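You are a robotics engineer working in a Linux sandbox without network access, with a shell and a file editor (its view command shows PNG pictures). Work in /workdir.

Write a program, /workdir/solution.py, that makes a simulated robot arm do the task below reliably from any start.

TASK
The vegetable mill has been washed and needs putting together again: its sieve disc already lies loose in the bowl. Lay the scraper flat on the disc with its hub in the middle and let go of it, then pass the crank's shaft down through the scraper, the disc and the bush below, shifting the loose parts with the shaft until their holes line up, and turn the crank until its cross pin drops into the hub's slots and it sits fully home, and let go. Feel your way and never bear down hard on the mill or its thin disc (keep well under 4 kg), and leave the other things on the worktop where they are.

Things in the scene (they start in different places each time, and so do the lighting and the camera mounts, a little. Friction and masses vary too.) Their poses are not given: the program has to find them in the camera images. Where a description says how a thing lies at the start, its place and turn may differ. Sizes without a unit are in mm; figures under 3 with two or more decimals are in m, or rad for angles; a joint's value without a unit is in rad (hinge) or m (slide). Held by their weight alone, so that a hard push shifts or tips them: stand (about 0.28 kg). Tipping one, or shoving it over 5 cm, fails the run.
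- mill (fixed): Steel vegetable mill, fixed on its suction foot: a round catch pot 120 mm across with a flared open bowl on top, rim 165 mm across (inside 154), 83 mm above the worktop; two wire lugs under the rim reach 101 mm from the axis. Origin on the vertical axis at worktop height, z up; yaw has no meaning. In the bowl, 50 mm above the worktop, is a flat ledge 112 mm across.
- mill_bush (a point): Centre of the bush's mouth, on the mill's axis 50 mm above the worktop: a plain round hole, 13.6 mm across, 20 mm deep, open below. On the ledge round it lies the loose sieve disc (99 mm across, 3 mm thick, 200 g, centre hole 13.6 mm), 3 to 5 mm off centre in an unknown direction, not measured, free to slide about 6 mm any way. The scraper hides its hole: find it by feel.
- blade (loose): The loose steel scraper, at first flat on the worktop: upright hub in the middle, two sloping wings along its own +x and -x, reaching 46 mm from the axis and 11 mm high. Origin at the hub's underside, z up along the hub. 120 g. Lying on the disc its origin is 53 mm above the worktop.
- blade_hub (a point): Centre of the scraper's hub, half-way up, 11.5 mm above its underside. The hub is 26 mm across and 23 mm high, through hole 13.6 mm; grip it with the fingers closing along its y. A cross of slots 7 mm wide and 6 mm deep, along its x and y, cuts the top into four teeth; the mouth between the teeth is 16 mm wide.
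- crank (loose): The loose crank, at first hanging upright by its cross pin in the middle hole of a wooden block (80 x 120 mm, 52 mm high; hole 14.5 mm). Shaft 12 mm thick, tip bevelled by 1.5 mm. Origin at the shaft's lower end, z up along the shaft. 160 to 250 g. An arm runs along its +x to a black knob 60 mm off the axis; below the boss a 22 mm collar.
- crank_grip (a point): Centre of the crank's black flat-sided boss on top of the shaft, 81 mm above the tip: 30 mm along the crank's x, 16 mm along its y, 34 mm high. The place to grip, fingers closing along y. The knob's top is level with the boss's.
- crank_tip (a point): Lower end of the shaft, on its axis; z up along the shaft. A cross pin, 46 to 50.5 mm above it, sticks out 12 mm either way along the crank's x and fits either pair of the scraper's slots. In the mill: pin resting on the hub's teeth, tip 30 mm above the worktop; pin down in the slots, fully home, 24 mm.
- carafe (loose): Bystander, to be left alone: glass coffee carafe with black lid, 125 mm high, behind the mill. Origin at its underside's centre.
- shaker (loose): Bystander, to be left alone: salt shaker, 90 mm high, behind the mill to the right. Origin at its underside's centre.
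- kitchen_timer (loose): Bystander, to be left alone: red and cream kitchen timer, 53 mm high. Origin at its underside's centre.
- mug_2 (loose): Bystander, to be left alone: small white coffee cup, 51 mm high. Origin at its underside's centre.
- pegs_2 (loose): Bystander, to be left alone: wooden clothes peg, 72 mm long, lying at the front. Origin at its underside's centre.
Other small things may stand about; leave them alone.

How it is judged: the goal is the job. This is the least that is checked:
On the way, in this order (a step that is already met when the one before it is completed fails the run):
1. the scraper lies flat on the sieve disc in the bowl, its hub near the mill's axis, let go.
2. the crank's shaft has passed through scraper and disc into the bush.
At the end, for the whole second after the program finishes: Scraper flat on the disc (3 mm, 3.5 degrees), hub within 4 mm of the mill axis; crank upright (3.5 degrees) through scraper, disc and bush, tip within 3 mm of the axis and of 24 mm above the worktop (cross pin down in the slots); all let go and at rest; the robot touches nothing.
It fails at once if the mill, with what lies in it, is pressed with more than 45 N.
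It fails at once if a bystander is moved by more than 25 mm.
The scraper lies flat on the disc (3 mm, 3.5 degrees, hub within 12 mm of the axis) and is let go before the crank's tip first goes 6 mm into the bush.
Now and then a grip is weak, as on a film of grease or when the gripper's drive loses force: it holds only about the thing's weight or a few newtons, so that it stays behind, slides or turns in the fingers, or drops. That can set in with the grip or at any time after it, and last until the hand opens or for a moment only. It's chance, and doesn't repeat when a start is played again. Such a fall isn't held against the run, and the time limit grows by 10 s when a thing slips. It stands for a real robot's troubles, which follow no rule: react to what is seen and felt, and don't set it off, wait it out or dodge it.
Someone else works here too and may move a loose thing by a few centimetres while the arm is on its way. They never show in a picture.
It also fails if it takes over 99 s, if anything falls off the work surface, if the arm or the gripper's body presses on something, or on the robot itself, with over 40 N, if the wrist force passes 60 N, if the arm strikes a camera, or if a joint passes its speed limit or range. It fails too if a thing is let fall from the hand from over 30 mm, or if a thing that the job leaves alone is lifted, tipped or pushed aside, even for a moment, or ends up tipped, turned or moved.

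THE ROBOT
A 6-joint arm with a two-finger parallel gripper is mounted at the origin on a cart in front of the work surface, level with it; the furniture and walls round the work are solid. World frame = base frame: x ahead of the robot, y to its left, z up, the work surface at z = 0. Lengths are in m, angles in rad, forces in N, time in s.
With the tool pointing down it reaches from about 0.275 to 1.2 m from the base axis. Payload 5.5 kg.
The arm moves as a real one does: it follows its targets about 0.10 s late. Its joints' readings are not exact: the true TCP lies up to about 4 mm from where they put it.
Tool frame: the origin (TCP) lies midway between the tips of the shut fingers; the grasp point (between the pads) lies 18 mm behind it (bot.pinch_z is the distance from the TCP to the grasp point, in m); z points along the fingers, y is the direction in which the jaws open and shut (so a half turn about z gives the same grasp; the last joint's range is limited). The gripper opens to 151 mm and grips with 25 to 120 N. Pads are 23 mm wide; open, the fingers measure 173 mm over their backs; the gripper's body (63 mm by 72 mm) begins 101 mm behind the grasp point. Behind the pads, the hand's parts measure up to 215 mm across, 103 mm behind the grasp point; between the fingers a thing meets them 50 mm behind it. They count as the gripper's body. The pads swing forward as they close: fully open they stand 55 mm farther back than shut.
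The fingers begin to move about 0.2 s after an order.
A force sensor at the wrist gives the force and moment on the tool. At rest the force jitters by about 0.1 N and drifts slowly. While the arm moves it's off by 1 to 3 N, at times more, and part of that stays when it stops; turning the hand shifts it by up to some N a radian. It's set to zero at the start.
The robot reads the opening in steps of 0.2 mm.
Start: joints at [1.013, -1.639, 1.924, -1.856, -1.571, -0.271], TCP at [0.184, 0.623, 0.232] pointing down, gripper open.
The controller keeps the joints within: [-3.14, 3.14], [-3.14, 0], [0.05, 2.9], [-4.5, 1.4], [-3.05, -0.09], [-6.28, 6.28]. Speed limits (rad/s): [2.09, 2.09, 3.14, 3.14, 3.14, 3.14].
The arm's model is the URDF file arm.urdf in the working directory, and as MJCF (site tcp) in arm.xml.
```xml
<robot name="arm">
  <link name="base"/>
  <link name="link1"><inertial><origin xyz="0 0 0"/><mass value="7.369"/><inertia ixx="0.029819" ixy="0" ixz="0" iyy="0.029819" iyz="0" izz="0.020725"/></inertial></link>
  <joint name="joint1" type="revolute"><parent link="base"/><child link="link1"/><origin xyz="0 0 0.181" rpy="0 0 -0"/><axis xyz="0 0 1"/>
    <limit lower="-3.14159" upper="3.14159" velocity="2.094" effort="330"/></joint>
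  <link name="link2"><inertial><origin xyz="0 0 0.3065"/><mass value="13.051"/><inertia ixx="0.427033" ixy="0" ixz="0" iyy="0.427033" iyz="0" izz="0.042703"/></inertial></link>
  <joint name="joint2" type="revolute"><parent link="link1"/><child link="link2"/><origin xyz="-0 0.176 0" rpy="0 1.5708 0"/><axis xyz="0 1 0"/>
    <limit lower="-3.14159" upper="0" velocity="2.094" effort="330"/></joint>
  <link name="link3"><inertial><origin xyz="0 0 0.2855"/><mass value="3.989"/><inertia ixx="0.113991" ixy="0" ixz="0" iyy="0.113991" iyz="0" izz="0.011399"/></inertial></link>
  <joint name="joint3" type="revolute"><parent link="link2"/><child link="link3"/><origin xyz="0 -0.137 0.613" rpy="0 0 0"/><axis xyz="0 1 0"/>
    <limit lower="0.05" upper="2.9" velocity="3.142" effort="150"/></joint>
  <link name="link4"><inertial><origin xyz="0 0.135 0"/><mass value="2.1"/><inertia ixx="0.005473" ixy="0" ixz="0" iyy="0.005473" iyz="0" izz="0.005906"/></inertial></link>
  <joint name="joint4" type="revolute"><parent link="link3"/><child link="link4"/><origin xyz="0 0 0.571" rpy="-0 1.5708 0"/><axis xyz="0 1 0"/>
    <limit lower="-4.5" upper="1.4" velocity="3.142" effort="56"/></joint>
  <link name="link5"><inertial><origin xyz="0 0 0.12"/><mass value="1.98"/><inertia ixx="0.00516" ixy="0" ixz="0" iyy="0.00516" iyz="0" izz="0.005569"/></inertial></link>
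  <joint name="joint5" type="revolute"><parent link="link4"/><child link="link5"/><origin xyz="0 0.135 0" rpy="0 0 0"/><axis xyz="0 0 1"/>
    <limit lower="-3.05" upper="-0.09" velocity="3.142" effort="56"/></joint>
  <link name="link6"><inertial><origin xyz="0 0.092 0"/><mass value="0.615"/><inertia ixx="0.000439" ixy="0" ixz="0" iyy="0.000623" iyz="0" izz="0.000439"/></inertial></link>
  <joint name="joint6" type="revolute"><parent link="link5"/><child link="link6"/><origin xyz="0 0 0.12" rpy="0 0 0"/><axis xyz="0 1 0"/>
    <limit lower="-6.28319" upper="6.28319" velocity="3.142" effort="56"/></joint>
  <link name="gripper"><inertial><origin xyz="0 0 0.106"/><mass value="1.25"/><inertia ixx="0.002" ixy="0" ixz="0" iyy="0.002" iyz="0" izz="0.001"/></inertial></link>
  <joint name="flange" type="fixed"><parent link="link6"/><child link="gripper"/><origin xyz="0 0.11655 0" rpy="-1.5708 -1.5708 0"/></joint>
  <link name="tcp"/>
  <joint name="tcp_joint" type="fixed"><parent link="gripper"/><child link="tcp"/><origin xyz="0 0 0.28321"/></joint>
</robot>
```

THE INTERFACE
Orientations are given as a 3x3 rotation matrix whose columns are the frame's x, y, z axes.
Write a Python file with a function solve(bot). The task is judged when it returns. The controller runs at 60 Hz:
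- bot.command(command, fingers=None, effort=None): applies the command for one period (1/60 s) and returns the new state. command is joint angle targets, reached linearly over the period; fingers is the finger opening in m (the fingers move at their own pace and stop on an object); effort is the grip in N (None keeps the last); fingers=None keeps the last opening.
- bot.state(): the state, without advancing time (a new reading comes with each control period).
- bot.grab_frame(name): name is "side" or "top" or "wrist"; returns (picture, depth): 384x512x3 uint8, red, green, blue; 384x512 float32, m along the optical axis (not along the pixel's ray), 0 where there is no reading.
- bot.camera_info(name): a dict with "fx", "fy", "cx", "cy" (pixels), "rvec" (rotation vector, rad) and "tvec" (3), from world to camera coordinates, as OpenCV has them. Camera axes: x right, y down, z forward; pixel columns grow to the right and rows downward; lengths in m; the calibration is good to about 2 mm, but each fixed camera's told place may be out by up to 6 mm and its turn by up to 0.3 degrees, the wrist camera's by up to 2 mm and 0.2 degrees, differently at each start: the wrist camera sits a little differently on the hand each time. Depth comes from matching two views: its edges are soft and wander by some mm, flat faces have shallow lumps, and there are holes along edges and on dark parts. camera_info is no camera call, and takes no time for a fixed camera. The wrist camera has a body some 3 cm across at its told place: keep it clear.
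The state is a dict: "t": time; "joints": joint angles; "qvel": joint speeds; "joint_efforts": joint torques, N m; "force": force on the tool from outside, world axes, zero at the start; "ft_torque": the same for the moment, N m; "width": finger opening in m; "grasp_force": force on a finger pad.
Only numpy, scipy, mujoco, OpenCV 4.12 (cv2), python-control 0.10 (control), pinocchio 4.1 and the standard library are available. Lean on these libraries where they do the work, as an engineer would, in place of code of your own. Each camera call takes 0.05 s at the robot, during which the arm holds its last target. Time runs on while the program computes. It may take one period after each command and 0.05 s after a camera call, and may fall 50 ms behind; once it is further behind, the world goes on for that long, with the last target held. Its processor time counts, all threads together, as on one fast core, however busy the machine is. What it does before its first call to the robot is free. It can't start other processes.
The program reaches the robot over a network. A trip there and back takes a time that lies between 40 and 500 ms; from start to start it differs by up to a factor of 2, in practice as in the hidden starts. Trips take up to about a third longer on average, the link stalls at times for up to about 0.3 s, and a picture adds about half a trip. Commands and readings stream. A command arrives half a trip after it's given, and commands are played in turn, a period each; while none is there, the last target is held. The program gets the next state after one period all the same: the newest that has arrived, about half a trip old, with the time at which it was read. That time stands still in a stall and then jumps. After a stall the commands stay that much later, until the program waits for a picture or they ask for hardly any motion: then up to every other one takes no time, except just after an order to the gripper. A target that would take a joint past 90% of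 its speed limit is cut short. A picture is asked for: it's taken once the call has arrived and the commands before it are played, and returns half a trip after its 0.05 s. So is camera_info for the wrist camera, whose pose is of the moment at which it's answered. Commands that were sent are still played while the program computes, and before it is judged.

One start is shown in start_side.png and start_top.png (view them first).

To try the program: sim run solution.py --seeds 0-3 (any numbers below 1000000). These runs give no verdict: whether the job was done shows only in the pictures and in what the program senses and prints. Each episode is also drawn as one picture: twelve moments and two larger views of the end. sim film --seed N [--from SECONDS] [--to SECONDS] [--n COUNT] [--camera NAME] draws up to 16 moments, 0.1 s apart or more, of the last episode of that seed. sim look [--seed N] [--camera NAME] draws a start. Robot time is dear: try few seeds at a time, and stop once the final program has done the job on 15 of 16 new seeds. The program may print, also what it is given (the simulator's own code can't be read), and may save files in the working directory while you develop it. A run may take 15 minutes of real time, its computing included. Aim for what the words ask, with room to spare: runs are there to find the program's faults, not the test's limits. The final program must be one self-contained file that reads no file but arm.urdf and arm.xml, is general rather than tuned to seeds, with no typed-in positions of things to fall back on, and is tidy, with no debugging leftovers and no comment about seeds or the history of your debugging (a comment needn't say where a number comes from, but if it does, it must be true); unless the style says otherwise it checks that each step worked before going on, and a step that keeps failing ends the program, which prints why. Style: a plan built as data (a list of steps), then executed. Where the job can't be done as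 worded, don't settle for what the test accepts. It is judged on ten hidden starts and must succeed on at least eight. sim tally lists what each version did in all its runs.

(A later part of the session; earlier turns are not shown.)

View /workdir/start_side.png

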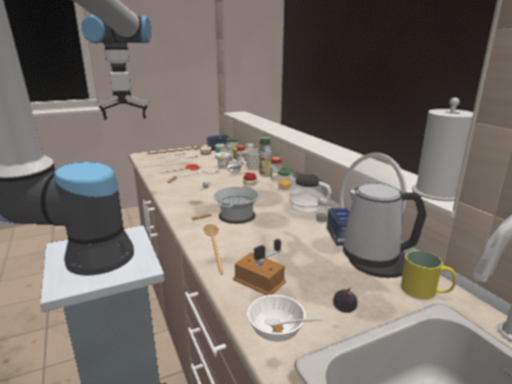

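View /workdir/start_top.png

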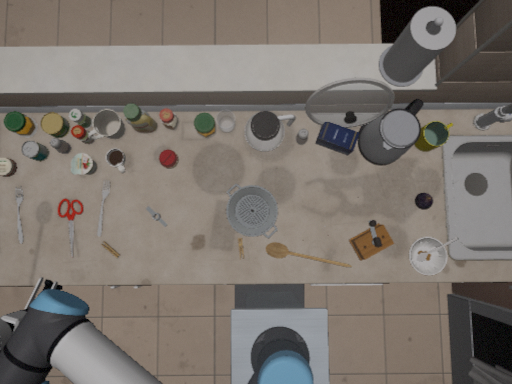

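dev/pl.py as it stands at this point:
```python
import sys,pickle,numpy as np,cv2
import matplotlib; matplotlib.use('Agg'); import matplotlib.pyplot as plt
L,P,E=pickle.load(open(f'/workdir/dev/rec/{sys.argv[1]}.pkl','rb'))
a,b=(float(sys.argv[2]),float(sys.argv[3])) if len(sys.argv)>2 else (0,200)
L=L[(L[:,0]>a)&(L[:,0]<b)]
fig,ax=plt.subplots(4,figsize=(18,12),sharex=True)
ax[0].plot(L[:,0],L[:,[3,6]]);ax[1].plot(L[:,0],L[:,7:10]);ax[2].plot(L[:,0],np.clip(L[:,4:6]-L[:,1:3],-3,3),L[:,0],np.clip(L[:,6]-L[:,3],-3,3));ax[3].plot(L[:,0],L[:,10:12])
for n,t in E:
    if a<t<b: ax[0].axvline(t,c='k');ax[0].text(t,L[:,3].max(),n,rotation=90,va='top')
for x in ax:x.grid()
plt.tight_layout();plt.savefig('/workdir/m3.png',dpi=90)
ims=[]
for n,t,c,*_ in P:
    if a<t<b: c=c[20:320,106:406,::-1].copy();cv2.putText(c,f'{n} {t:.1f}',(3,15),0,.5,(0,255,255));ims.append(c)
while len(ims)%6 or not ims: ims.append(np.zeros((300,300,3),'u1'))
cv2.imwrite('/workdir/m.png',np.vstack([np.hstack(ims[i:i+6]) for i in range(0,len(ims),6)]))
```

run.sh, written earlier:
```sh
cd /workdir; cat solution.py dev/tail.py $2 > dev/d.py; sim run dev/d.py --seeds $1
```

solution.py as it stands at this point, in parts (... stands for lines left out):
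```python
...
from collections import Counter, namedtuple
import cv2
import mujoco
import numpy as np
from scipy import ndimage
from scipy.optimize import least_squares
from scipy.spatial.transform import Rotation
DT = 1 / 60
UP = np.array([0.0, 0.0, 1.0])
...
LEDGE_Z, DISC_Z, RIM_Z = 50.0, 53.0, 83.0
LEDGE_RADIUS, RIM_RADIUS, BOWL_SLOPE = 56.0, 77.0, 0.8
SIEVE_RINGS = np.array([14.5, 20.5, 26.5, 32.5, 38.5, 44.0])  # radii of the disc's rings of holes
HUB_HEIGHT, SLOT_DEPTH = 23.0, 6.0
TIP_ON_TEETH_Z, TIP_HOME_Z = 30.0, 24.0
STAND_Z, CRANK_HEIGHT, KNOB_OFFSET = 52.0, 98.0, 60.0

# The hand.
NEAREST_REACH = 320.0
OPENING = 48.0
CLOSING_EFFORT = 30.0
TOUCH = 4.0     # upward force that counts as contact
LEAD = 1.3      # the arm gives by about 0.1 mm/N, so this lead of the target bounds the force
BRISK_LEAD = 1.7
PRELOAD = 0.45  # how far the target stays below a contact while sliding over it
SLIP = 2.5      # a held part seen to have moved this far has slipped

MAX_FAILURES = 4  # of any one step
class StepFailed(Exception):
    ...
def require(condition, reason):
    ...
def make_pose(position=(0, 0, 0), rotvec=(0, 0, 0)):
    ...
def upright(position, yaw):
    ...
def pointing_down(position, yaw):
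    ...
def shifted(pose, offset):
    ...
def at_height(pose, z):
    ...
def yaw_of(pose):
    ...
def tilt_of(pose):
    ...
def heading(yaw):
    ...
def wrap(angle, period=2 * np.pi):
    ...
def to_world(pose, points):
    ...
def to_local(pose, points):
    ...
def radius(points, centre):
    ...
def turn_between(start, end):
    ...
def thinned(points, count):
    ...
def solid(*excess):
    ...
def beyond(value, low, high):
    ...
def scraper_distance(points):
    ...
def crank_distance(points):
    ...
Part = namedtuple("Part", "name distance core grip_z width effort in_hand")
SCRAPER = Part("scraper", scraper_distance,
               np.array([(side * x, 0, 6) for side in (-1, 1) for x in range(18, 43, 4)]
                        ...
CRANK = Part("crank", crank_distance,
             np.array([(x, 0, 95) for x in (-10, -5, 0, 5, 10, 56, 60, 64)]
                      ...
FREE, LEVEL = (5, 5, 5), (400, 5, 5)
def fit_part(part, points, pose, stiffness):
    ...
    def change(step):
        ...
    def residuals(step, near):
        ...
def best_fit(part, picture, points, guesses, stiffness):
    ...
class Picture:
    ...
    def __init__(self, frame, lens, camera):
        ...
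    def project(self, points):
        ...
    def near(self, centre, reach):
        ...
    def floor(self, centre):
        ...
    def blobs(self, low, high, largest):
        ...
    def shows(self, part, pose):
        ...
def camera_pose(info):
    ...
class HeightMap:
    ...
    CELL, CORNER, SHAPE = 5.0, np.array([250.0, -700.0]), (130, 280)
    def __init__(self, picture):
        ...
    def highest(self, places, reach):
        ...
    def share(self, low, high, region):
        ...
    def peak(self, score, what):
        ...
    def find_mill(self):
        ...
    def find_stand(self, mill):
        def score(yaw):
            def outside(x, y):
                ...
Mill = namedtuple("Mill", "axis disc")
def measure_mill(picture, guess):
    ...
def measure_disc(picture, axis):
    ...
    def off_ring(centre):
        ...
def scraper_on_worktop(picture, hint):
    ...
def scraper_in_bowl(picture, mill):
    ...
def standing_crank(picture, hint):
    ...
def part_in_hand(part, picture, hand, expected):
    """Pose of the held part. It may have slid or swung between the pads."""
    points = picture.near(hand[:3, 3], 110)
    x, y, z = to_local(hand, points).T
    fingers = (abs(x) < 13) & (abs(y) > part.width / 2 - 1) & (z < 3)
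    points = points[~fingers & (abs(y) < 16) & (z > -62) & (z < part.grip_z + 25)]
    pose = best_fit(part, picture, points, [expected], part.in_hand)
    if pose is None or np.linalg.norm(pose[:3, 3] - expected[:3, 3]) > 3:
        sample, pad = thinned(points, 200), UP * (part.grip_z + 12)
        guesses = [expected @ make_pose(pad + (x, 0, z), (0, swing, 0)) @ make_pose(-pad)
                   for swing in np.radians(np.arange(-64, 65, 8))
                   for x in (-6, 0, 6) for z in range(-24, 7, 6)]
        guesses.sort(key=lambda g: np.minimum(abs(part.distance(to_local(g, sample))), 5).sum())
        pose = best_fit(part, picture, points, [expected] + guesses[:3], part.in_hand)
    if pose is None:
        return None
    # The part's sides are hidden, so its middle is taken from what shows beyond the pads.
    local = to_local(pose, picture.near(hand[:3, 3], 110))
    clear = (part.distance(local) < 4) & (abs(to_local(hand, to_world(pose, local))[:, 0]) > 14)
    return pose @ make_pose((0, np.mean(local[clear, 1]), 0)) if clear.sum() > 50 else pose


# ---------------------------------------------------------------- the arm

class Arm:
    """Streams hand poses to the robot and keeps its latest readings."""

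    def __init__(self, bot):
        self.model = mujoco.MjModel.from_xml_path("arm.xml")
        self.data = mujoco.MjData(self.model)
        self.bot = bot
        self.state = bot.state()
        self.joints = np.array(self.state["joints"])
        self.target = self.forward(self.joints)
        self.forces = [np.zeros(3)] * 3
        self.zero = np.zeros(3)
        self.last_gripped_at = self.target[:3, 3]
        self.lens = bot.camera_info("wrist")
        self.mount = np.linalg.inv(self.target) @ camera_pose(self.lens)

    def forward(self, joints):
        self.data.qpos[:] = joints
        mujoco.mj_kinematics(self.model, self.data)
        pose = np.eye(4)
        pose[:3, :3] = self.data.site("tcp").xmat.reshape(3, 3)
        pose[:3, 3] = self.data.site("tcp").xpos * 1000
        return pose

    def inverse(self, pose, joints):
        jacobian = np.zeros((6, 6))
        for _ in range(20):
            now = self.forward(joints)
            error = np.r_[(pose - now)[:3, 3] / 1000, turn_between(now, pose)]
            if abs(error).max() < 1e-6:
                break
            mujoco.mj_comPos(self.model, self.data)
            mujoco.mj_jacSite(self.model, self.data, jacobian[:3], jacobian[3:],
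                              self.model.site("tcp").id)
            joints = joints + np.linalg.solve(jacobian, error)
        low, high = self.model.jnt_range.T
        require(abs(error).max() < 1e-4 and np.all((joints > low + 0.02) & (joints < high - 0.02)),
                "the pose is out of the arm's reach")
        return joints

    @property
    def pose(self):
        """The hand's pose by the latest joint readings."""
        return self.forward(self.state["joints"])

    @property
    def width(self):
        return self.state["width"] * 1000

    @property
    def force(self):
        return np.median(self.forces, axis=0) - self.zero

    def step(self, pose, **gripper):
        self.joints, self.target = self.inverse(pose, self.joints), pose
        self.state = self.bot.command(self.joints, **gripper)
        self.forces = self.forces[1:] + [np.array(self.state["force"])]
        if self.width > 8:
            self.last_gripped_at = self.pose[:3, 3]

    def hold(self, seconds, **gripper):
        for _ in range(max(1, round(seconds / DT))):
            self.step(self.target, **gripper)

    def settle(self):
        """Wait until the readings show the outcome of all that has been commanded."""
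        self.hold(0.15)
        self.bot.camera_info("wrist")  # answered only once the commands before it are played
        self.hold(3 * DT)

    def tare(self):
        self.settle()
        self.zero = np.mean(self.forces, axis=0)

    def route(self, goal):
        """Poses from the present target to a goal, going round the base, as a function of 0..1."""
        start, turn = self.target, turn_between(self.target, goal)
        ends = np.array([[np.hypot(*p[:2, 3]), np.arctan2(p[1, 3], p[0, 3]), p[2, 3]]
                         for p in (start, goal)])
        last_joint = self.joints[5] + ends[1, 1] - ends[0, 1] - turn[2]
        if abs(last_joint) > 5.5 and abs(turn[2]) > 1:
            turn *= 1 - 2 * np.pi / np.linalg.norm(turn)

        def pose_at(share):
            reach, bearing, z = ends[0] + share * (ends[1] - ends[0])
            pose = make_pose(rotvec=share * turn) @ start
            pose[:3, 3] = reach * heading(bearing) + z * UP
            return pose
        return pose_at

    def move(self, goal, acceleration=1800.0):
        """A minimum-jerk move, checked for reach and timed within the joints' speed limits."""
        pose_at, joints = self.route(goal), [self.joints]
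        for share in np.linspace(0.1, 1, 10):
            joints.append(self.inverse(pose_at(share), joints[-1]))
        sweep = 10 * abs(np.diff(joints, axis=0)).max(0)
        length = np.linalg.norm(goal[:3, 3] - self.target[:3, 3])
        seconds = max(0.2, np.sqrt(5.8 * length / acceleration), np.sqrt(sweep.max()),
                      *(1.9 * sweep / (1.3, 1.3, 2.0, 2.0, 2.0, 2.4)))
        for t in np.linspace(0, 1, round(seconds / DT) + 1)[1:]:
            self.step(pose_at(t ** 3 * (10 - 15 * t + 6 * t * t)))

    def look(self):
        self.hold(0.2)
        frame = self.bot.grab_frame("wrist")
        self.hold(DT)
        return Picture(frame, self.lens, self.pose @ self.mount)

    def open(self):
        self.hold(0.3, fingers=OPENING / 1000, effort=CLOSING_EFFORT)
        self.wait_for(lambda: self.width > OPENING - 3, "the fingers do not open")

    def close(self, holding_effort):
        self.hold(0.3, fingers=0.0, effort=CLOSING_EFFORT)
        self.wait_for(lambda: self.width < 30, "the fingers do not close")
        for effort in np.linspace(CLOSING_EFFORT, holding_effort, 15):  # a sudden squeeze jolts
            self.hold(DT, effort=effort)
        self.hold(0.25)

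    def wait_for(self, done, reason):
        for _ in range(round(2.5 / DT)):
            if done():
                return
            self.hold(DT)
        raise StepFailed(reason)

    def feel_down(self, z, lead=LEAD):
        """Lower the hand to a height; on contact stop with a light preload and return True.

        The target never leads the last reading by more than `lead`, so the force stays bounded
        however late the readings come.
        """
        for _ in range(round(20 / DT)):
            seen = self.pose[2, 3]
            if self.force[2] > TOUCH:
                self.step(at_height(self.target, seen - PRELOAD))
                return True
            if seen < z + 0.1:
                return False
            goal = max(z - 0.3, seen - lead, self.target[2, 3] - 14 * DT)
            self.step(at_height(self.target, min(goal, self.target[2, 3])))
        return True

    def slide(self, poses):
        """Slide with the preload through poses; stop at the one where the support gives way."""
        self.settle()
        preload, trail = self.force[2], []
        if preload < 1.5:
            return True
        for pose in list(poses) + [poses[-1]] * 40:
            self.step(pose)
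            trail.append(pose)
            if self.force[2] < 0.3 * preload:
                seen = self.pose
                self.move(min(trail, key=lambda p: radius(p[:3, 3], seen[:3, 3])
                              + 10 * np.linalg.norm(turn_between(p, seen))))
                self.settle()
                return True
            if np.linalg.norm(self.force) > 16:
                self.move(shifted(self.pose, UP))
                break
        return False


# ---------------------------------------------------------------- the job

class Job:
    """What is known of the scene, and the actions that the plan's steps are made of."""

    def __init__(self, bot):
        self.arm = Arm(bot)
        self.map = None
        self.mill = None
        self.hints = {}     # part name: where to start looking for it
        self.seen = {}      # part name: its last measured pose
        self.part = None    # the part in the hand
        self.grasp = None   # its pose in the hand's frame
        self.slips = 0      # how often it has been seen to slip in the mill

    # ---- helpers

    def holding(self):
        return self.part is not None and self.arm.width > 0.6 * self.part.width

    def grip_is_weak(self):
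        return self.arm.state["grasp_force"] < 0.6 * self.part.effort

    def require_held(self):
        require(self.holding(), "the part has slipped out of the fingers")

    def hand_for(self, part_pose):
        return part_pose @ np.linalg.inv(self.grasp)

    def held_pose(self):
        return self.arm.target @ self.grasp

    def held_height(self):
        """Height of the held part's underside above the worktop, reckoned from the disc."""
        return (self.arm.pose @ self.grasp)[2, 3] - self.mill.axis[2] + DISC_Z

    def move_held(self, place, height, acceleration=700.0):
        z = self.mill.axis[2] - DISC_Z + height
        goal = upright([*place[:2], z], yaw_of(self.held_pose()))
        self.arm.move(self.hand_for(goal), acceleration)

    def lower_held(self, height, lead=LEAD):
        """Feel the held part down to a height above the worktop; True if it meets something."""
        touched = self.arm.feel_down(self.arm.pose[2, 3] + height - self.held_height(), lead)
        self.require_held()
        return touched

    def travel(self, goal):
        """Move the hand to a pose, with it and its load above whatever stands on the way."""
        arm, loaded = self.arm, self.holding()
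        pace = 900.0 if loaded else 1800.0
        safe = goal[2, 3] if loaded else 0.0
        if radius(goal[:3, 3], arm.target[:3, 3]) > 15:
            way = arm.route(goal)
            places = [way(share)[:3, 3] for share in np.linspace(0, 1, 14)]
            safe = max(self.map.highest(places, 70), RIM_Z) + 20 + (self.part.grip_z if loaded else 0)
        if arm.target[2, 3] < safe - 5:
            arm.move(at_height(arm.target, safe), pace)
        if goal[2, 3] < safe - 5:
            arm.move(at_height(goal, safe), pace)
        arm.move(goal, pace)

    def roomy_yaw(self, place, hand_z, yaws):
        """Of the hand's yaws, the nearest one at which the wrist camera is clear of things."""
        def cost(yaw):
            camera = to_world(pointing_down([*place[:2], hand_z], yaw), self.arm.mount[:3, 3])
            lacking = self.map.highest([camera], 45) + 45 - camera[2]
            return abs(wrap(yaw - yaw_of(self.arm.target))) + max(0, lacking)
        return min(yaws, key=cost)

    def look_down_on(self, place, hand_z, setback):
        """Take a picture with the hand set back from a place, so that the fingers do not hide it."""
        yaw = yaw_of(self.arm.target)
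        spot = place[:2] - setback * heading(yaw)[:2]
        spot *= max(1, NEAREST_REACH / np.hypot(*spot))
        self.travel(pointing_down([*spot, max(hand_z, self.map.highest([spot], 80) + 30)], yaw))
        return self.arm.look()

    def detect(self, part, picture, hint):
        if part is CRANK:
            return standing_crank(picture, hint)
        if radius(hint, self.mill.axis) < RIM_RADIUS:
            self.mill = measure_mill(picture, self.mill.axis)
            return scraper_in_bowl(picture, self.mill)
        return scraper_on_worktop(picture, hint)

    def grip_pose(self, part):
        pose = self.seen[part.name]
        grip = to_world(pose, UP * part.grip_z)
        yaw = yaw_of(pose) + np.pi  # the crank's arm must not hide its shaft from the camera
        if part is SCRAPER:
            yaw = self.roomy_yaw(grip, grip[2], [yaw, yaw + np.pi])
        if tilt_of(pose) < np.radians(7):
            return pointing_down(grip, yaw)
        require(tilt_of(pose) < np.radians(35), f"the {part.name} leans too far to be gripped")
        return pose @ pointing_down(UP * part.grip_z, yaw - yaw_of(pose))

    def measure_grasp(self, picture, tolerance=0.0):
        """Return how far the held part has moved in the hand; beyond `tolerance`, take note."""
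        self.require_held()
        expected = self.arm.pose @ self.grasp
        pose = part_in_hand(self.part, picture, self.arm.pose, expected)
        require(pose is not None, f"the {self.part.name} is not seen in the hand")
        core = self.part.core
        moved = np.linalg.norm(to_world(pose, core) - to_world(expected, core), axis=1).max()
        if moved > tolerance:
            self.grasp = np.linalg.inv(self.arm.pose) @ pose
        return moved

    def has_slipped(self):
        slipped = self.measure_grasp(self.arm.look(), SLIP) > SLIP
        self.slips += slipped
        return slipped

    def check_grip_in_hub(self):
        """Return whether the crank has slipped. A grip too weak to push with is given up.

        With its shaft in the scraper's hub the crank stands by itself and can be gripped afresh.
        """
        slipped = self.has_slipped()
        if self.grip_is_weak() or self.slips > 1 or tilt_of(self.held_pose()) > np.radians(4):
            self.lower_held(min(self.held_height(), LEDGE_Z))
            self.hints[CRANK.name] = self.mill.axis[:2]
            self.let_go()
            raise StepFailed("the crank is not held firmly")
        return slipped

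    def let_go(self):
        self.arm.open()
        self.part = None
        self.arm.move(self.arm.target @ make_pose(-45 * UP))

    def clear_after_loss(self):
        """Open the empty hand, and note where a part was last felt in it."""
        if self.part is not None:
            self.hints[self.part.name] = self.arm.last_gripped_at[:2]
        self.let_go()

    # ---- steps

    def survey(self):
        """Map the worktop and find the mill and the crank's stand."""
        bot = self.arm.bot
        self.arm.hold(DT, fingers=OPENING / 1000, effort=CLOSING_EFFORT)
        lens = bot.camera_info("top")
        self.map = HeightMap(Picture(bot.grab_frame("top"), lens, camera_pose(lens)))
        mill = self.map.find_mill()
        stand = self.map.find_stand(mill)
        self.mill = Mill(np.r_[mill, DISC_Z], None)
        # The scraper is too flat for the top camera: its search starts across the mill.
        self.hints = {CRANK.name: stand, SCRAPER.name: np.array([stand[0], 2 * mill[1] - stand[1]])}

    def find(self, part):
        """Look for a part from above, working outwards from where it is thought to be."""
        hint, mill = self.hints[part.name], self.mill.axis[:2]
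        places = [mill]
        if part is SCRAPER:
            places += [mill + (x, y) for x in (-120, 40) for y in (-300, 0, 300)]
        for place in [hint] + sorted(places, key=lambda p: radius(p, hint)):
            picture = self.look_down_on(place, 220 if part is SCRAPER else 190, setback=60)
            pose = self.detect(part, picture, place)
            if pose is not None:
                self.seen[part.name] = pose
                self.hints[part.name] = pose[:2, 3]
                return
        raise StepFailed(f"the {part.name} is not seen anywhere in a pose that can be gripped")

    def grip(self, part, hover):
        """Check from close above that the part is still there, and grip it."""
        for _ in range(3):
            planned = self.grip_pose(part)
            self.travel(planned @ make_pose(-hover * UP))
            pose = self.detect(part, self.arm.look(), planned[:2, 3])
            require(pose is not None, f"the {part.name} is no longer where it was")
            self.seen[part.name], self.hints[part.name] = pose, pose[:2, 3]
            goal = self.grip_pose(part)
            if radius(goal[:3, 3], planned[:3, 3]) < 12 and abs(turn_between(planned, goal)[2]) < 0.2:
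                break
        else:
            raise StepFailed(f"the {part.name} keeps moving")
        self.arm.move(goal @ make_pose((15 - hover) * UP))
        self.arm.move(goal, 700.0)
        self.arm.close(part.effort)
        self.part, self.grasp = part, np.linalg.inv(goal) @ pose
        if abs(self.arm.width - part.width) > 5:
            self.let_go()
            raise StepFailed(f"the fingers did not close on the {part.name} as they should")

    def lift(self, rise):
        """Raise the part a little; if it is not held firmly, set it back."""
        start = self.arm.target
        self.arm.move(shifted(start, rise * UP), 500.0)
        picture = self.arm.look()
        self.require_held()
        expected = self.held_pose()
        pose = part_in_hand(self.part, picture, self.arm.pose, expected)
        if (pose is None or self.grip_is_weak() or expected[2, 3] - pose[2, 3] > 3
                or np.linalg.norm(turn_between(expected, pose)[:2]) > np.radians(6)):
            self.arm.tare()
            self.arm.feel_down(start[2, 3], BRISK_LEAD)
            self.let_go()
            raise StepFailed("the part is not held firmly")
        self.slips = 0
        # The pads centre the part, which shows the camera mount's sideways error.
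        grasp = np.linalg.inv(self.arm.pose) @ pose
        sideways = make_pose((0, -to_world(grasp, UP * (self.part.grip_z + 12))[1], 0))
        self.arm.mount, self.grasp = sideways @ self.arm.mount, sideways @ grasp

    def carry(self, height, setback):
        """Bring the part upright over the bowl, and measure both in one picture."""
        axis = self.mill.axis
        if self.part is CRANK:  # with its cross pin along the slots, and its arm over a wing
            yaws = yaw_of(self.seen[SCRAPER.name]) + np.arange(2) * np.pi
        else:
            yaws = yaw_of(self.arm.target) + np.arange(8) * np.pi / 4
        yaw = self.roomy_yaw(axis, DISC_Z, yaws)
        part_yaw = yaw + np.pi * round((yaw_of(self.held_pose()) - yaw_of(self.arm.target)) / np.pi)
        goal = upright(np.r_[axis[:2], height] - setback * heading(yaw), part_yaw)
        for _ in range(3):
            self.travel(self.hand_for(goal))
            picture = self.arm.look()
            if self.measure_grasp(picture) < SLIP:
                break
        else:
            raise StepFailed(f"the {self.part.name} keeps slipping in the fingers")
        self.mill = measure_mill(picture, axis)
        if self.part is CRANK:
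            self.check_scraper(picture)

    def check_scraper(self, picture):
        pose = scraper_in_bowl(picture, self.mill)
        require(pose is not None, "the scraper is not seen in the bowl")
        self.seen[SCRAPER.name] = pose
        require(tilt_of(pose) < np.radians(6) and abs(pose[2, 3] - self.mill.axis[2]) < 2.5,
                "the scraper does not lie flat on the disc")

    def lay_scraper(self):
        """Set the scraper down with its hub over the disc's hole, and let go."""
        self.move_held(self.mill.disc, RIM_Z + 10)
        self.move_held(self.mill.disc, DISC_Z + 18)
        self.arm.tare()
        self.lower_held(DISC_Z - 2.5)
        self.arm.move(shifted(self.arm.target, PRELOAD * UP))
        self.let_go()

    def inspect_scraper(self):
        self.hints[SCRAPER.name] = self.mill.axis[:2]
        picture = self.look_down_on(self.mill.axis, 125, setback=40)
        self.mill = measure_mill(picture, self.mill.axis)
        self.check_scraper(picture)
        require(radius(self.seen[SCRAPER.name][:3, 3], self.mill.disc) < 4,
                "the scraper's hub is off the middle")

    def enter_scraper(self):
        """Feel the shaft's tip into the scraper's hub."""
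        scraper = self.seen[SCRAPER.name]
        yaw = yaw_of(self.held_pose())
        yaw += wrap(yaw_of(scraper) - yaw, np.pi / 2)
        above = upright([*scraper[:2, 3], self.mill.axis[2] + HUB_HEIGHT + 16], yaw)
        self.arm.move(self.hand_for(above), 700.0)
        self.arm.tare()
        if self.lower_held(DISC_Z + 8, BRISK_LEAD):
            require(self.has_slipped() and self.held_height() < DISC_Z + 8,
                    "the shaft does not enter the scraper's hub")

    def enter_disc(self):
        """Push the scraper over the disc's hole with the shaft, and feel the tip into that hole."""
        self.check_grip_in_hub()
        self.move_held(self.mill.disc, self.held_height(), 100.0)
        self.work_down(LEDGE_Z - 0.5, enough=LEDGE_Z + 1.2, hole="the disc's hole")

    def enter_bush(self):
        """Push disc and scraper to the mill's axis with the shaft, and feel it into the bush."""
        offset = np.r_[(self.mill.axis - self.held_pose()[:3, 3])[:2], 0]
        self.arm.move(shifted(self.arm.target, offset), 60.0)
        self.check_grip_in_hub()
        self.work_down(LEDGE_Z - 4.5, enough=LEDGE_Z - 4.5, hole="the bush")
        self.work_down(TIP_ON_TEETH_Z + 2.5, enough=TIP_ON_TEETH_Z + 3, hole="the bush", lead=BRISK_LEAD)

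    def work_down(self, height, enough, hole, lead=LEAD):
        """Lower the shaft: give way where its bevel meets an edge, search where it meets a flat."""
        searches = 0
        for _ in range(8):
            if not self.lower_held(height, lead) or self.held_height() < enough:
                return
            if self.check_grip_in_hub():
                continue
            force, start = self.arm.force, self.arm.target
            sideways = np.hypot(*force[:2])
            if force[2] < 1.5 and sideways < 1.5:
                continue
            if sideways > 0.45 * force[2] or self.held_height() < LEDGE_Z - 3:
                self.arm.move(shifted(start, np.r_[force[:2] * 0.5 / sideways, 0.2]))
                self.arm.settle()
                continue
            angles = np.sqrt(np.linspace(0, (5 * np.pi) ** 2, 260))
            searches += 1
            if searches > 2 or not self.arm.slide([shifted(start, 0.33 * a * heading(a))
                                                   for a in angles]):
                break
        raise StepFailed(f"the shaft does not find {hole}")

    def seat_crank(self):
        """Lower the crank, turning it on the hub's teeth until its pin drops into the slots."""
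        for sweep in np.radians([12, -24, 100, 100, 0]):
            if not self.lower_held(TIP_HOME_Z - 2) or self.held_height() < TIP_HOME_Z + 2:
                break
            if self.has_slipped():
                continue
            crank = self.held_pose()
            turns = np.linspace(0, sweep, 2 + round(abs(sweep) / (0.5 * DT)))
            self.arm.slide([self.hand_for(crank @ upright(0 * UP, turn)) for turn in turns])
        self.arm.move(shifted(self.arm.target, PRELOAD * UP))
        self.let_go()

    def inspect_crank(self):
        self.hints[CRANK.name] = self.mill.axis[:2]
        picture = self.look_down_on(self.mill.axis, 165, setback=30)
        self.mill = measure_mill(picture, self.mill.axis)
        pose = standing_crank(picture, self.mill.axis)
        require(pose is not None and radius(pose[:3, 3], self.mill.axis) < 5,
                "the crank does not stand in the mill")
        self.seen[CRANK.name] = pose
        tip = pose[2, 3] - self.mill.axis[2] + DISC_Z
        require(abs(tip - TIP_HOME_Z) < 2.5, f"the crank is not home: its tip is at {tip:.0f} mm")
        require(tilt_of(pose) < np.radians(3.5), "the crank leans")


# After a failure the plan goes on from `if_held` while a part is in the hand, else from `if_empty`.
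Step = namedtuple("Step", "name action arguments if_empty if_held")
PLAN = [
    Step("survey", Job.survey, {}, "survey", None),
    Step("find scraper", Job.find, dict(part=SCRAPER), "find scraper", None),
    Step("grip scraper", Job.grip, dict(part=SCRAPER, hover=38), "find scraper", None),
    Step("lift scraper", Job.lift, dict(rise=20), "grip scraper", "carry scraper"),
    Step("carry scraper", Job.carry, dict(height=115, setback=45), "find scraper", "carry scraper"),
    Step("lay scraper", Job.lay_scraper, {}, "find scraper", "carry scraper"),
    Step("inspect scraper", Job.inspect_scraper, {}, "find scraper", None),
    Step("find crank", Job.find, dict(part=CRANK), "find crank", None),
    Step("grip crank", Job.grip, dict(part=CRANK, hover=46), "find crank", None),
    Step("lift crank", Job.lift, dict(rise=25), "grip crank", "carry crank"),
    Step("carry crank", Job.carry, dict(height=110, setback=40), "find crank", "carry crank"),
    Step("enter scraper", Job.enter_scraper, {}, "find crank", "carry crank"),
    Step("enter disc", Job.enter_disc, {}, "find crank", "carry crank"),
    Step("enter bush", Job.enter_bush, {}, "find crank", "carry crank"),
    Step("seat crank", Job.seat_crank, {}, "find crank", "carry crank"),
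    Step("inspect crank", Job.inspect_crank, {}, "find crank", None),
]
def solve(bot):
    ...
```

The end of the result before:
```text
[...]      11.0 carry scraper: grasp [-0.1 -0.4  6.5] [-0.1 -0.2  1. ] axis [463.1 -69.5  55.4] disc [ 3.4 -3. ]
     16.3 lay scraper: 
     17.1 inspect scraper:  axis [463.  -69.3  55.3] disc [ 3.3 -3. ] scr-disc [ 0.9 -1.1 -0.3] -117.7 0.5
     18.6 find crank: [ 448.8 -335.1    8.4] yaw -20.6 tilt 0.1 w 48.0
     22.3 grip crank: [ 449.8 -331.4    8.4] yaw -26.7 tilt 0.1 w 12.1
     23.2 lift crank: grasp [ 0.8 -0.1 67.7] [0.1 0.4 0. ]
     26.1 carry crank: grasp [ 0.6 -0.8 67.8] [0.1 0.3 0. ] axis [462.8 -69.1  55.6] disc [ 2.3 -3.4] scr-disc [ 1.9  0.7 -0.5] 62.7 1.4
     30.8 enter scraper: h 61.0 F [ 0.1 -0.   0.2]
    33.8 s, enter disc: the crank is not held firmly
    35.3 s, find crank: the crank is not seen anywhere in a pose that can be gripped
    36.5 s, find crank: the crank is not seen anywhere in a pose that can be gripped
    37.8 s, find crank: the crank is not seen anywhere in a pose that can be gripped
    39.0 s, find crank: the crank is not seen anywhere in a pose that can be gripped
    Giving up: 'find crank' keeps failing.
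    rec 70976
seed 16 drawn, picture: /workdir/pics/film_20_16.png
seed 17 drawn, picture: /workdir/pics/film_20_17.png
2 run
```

```bash
cd /workdir; python3 dev/pl.py 70976 25 38; cp m.png m2.png; python3 dev/pl.py 43766 20 42
```

View /workdir/m.png

View /workdir/m2.png

View /workdir/pics/film_20_16.png

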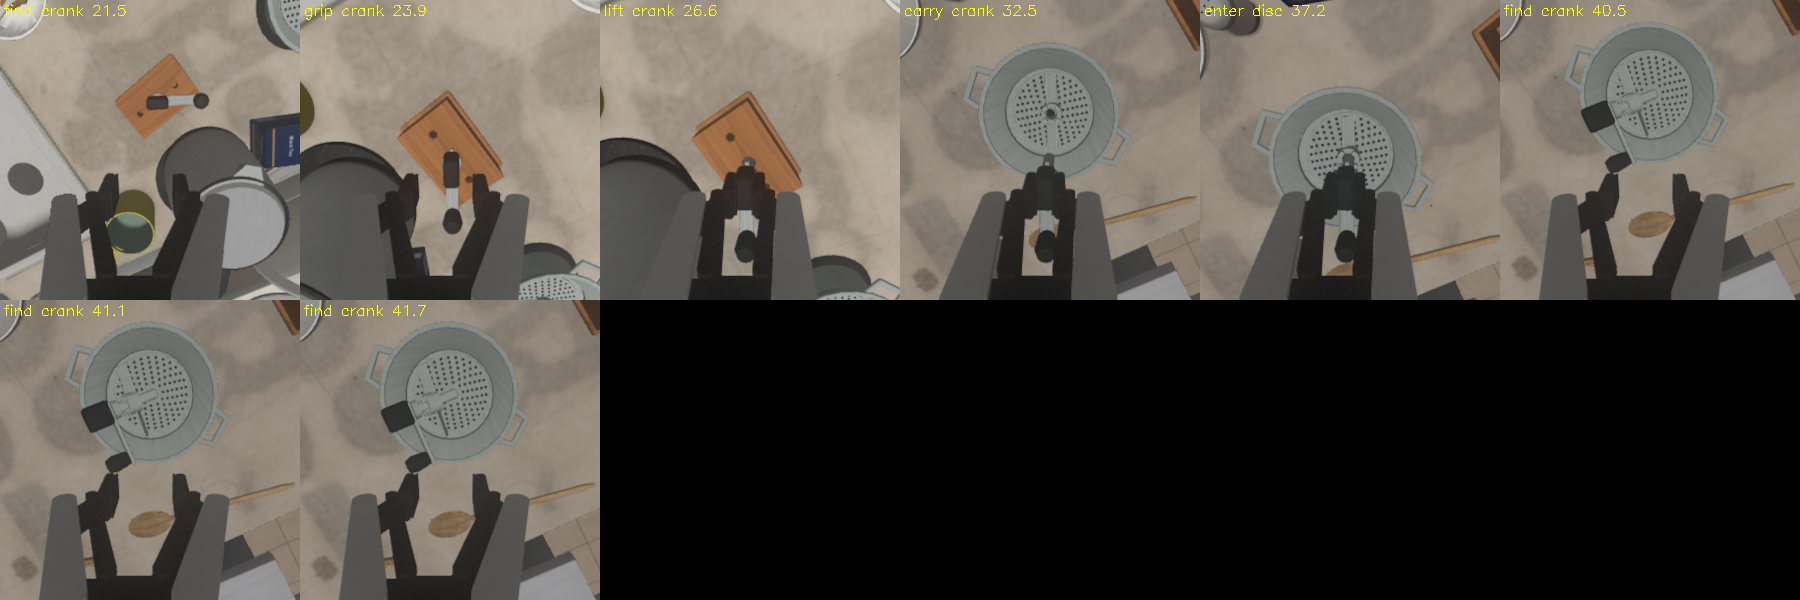

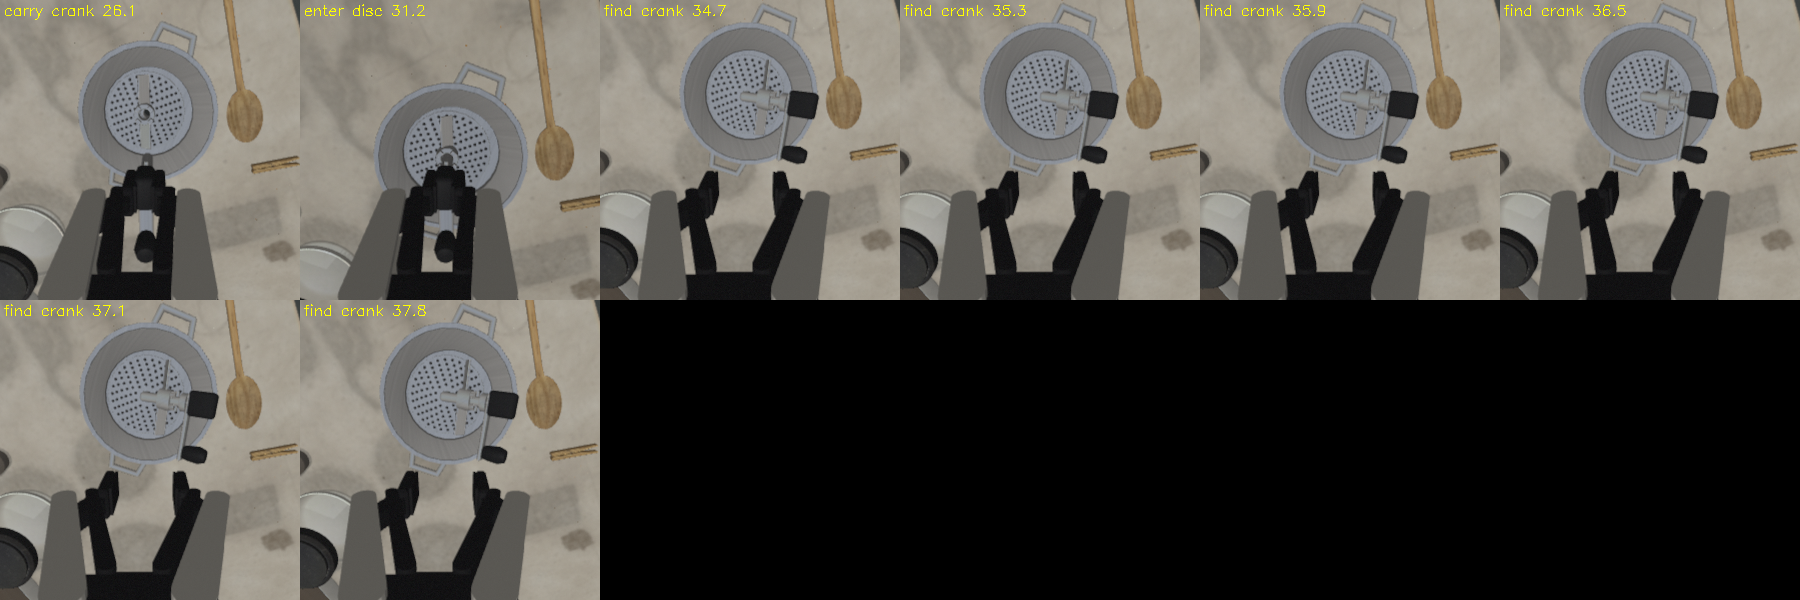

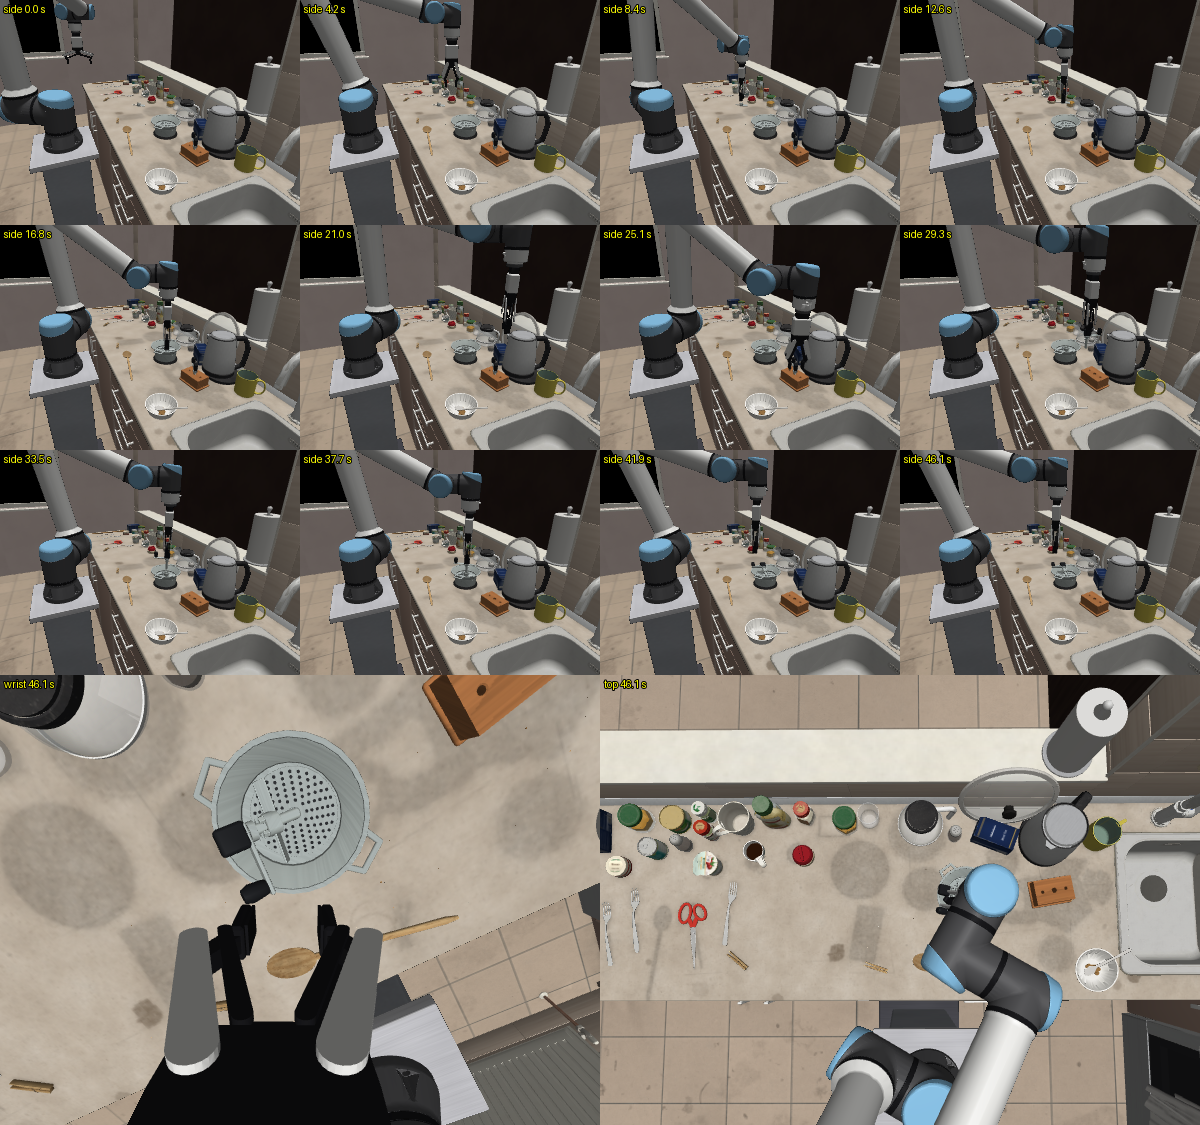

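```bash
cd /workdir; python3 - <<'E'
s=open('solution.py').read()
def rep(a,b,n=1):
    global s
    assert s.count(a)==n,a
    s=s.replace(a,b)
def between(a,b,new):
    global s
    i=s.index(a);j=s.index(b,i);s=s[:i]+new+s[j:]
rep("TOUCH = 4.0 ","TOUCH = 3.5 ")
rep("OPENING = 48.0","OPENING = 45.0")
rep("        self.slips = 0      # how often it has been seen to slip in the mill\n","")
rep("        self.slips = 0\n","")
between("    def has_slipped","    def let_go",'''    def correct_slip(self):
        """Look at the held part; if it has slipped, stand it upright again and return True."""
        slipped = self.measure_grasp(self.arm.look(), SLIP) > SLIP
        if slipped:
            self.move_held(self.held_pose()[:3, 3], self.held_height(), 100.0)
            self.arm.settle()
        return slipped

    def present(self, yaws):
        """Hold the part upright over the bowl, and measure both in one picture."""
        yaw = self.roomy_yaw(self.mill.axis, DISC_Z, yaws)
        part_yaw = yaw + np.pi * round((yaw_of(self.held_pose()) - yaw_of(self.arm.target)) / np.pi)
        goal = upright(np.r_[self.mill.axis[:2], RIM_Z + 28] - 42 * heading(yaw), part_yaw)
        for _ in range(3):
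            self.travel(self.hand_for(goal))
            picture = self.arm.look()
            if self.measure_grasp(picture) < SLIP:
                self.mill = measure_mill(picture, self.mill.axis)
                return picture
        raise StepFailed(f"the {self.part.name} keeps slipping in the fingers")

    def push_direction(self):
        """The bearing along which the disc will have to be pushed."""
        x, y, _ = self.mill.axis - self.mill.disc
        return np.arctan2(y, x)

    def check_scraper(self, picture):
        pose = scraper_in_bowl(picture, self.mill)
        require(pose is not None, "the scraper is not seen in the bowl")
        self.seen[SCRAPER.name] = pose
        require(tilt_of(pose) < np.radians(6) and abs(pose[2, 3] - self.mill.axis[2]) < 2.5,
                "the scraper does not lie flat on the disc")

''')
between("    def carry(self","    def lay_scraper",'''    def carry_scraper(self):
        """Bring the scraper over the bowl, with a pair of its slots along the disc's offset."""
        self.present(yaw_of(self.arm.target) + np.arange(8) * np.pi / 4)
        if abs(wrap(self.push_direction() - yaw_of(self.arm.target), np.pi / 2)) > np.radians(12):
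            self.present(self.push_direction() + np.arange(4) * np.pi / 2)

''')
rep('''    def enter_scraper(self):''','''    def carry_crank(self):
        """Bring the crank over the bowl with its pin along slots that lie across the push.

        The disc is then pushed by the face of a pad, and the crank cannot swing in the fingers.
        """
        slots = yaw_of(self.seen[SCRAPER.name]) + np.arange(4) * np.pi / 2
        across = sorted(slots, key=lambda yaw: abs(np.cos(yaw - self.push_direction())))[:2]
        self.check_scraper(self.present(across))

    def enter_scraper(self):''')
s=s.replace("self.has_slipped()","self.correct_slip()").replace("self.check_grip_in_hub()","self.correct_slip()")
rep("Job.carry, dict(height=115, setback=45)","Job.carry_scraper, {}")
rep("Job.carry, dict(height=110, setback=40)","Job.carry_crank, {}")
rep('''    def grip_is_weak(self):
        return self.arm.state["grasp_force"] < 0.6 * self.part.effort

''','')
rep('''        if (pose is None or self.grip_is_weak() or expected''','''        weak = self.arm.state["grasp_force"] < 0.6 * self.part.effort
        if (pose is None or weak or expected''')
open('solution.py','w').write(s)
E
cat > dev/h5.py <<'E'
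_n={}
def HOOK(n,job):
    if n=='survey': _n.clear()
    if n=='enter scraper' and n not in _n:
        _n[n]=1; job.arm.hold(DT,effort=25)
    if n=='inspect crank' and n not in _n:
        _n[n]=1; job.hints['crank']=job.mill.axis[:2]; raise StepFailed('forced regrip')
E
bash dev/run.sh 16-17 dev/h5.py | grep -v -E "survey"
```

```text
seed 16: ran (63.75 s, 1.38 s of it while the program computed)
  peaks (forces smoothed over 0.04 s; joint_speed as a share of its limit): {'wrist_N': 10.85, 'joint_speed': 0.74}; upsets: ['blade was moved 20 mm at 5.3 s']
  printed:
      4.8 find scraper: [546.6 337.4   3.5] yaw -29.1 tilt 0.1 w 45.0
      9.7 grip scraper: [566.9 336.8   3.3] yaw -32.7 tilt 0.8 w 20.8
     10.5 lift scraper: grasp [ 0.5 -0.   6.3] [0.1 1.6 1.9]
     14.6 carry scraper: grasp [ 0.5 -0.2  6.3] [0.1 1.4 2.3] axis [ 537.3 -109.8   55.9] disc [ 2.1 -4. ]
     19.5 lay scraper: 
     20.3 inspect scraper:  axis [ 537.4 -109.7   55.9] disc [ 2. -4.] scr-disc [ 0.9 -0.3 -0. ] -62.8 0.7
     22.7 find crank: [ 556.5 -370.2    9.3] yaw 62.9 tilt 0.9 w 45.0
     27.2 grip crank: [ 555.6 -366.6    9.3] yaw 65.6 tilt 0.7 w 12.0
     28.1 lift crank: grasp [ 1.2 -0.1 68. ] [ 0.1  0.7 -0. ]
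     31.9 carry crank: grasp [ 0.9 -0.  68. ] [ 0.1  0.5 -0. ] axis [ 538.8 -107.1   56.1] disc [ 1.3 -4.4] scr-disc [ 1.9  0.3 -0.6] -64.4 0.9
     36.1 enter scraper: h 61.0 F [ 0.  -0.2 -0.3]
     38.4 enter disc: h 49.5 F [-0.  -1.4  0.4]
     41.6 enter bush: h 32.5 F [-0.  -1.5  0.5]
     44.1 seat crank: 
    44.1 s, inspect crank: forced regrip
     45.0 find crank: [ 541.  -109.2   26.4] yaw 26.7 tilt 0.3 w 45.0
     47.7 grip crank: [ 539.2 -106.    26.6] yaw 24.2 tilt 0.2 w 12.0
     48.7 lift crank: grasp [ 1.6  0.  67.8] [-0.   0.5  0. ]
     50.2 carry crank: grasp [ 1.   0.2 68. ] [-0.   0.2  0. ] axis [ 538.3 -106.6   56. ] disc [ 0.3 -0.1] scr-disc [ 1.4  0.4 -0.5] -64.0 0.9
     54.5 enter scraper: h 61.0 F [-0.4  0.   0.2]
     56.7 enter disc: h 49.6 F [0.2 0.2 0.2]
     59.2 enter bush: h 32.5 F [0.1 0.2 0.1]
     61.6 seat crank: 
     62.3 inspect crank: tip [-1.7  4.4 23.7] tilt 0.7 disc [ 0.5 -0.2]
    The mill is assembled after 62.3 s.
    rec 43766
seed 17: ran (61.76 s, 1.4 s of it while the program computed)
  peaks (forces smoothed over 0.04 s; joint_speed as a share of its limit): {'wrist_N': 14.96, 'joint_speed': 0.74}
  printed:
      3.9 find scraper: [524.6 236.4   3.4] yaw 62.4 tilt 0.3 w 45.0
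      7.1 grip scraper: [521.7 238.1   2.5] yaw 61.2 tilt 0.3 w 20.8
      8.0 lift scraper: grasp [0.1 0.  6.3] [-0.1  0.5  0.3]
     11.6 carry scraper: grasp [-0.1  0.1  6.2] [-0.1 -0.   0.1] axis [463.2 -69.6  55.5] disc [ 3.3 -3.1]
     16.9 lay scraper: 
     17.7 inspect scraper:  axis [463.  -69.5  55.4] disc [ 3.4 -3.2] scr-disc [ 0.4 -0.9 -0.4] -131.8 1.2
     19.2 find crank: [ 448.8 -334.9    8.5] yaw -26.2 tilt 0.1 w 45.0
     22.9 grip crank: [ 449.5 -331.7    8.5] yaw -26.8 tilt 0.1 w 12.1
     23.9 lift crank: grasp [ 0.7 -0.  67.9] [0.  0.1 0. ]
     26.7 carry crank: grasp [ 0.5 -0.3 67.8] [0.  0.2 0. ] axis [462.5 -68.9  55.5] disc [ 2.4 -3.2] scr-disc [ 1.7  0.7 -0.3] 48.5 0.9
     31.4 enter scraper: h 61.1 F [-0.2 -0.3 -0.2]
     33.9 enter disc: h 49.5 F [0.1 0.1 0.9]
     37.5 enter bush: h 32.6 F [ 1.8 -2.2  0.7]
     40.3 seat crank: 
    40.3 s, inspect crank: forced regrip
     41.2 find crank: [462.5 -67.5  25.9] yaw 50.3 tilt 0.4 w 45.0
     44.1 grip crank: [463.  -69.7  26. ] yaw 49.5 tilt 0.5 w 12.1
     45.0 lift crank: grasp [ 1.1 -0.  67.7] [0.  0.7 0. ]
     46.6 carry crank: grasp [ 1.1 -0.2 67.7] [0.  0.6 0. ] axis [462.7 -69.   55.4] disc [ 0.5 -0.6] scr-disc [ 0.5  1.1 -0.6] 48.4 1.0
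     51.2 enter scraper: h 61.1 F [-0.3 -0.2  0. ]
     53.7 enter disc: h 49.6 F [ 0.2 -0.9  0.5]
     56.9 enter bush: h 32.5 F [ 0.4 -1.6  0.6]
     59.5 seat crank: 
     60.3 inspect crank: tip [ 1.6 -0.8 23.7] tilt 0.5 disc [ 0.3 -0.5]
    The mill is assembled after 60.3 s.
    rec 70976
seed 16 drawn, picture: /workdir/pics/film_22_16.png
seed 17 drawn, picture: /workdir/pics/film_22_17.png
2 run
```

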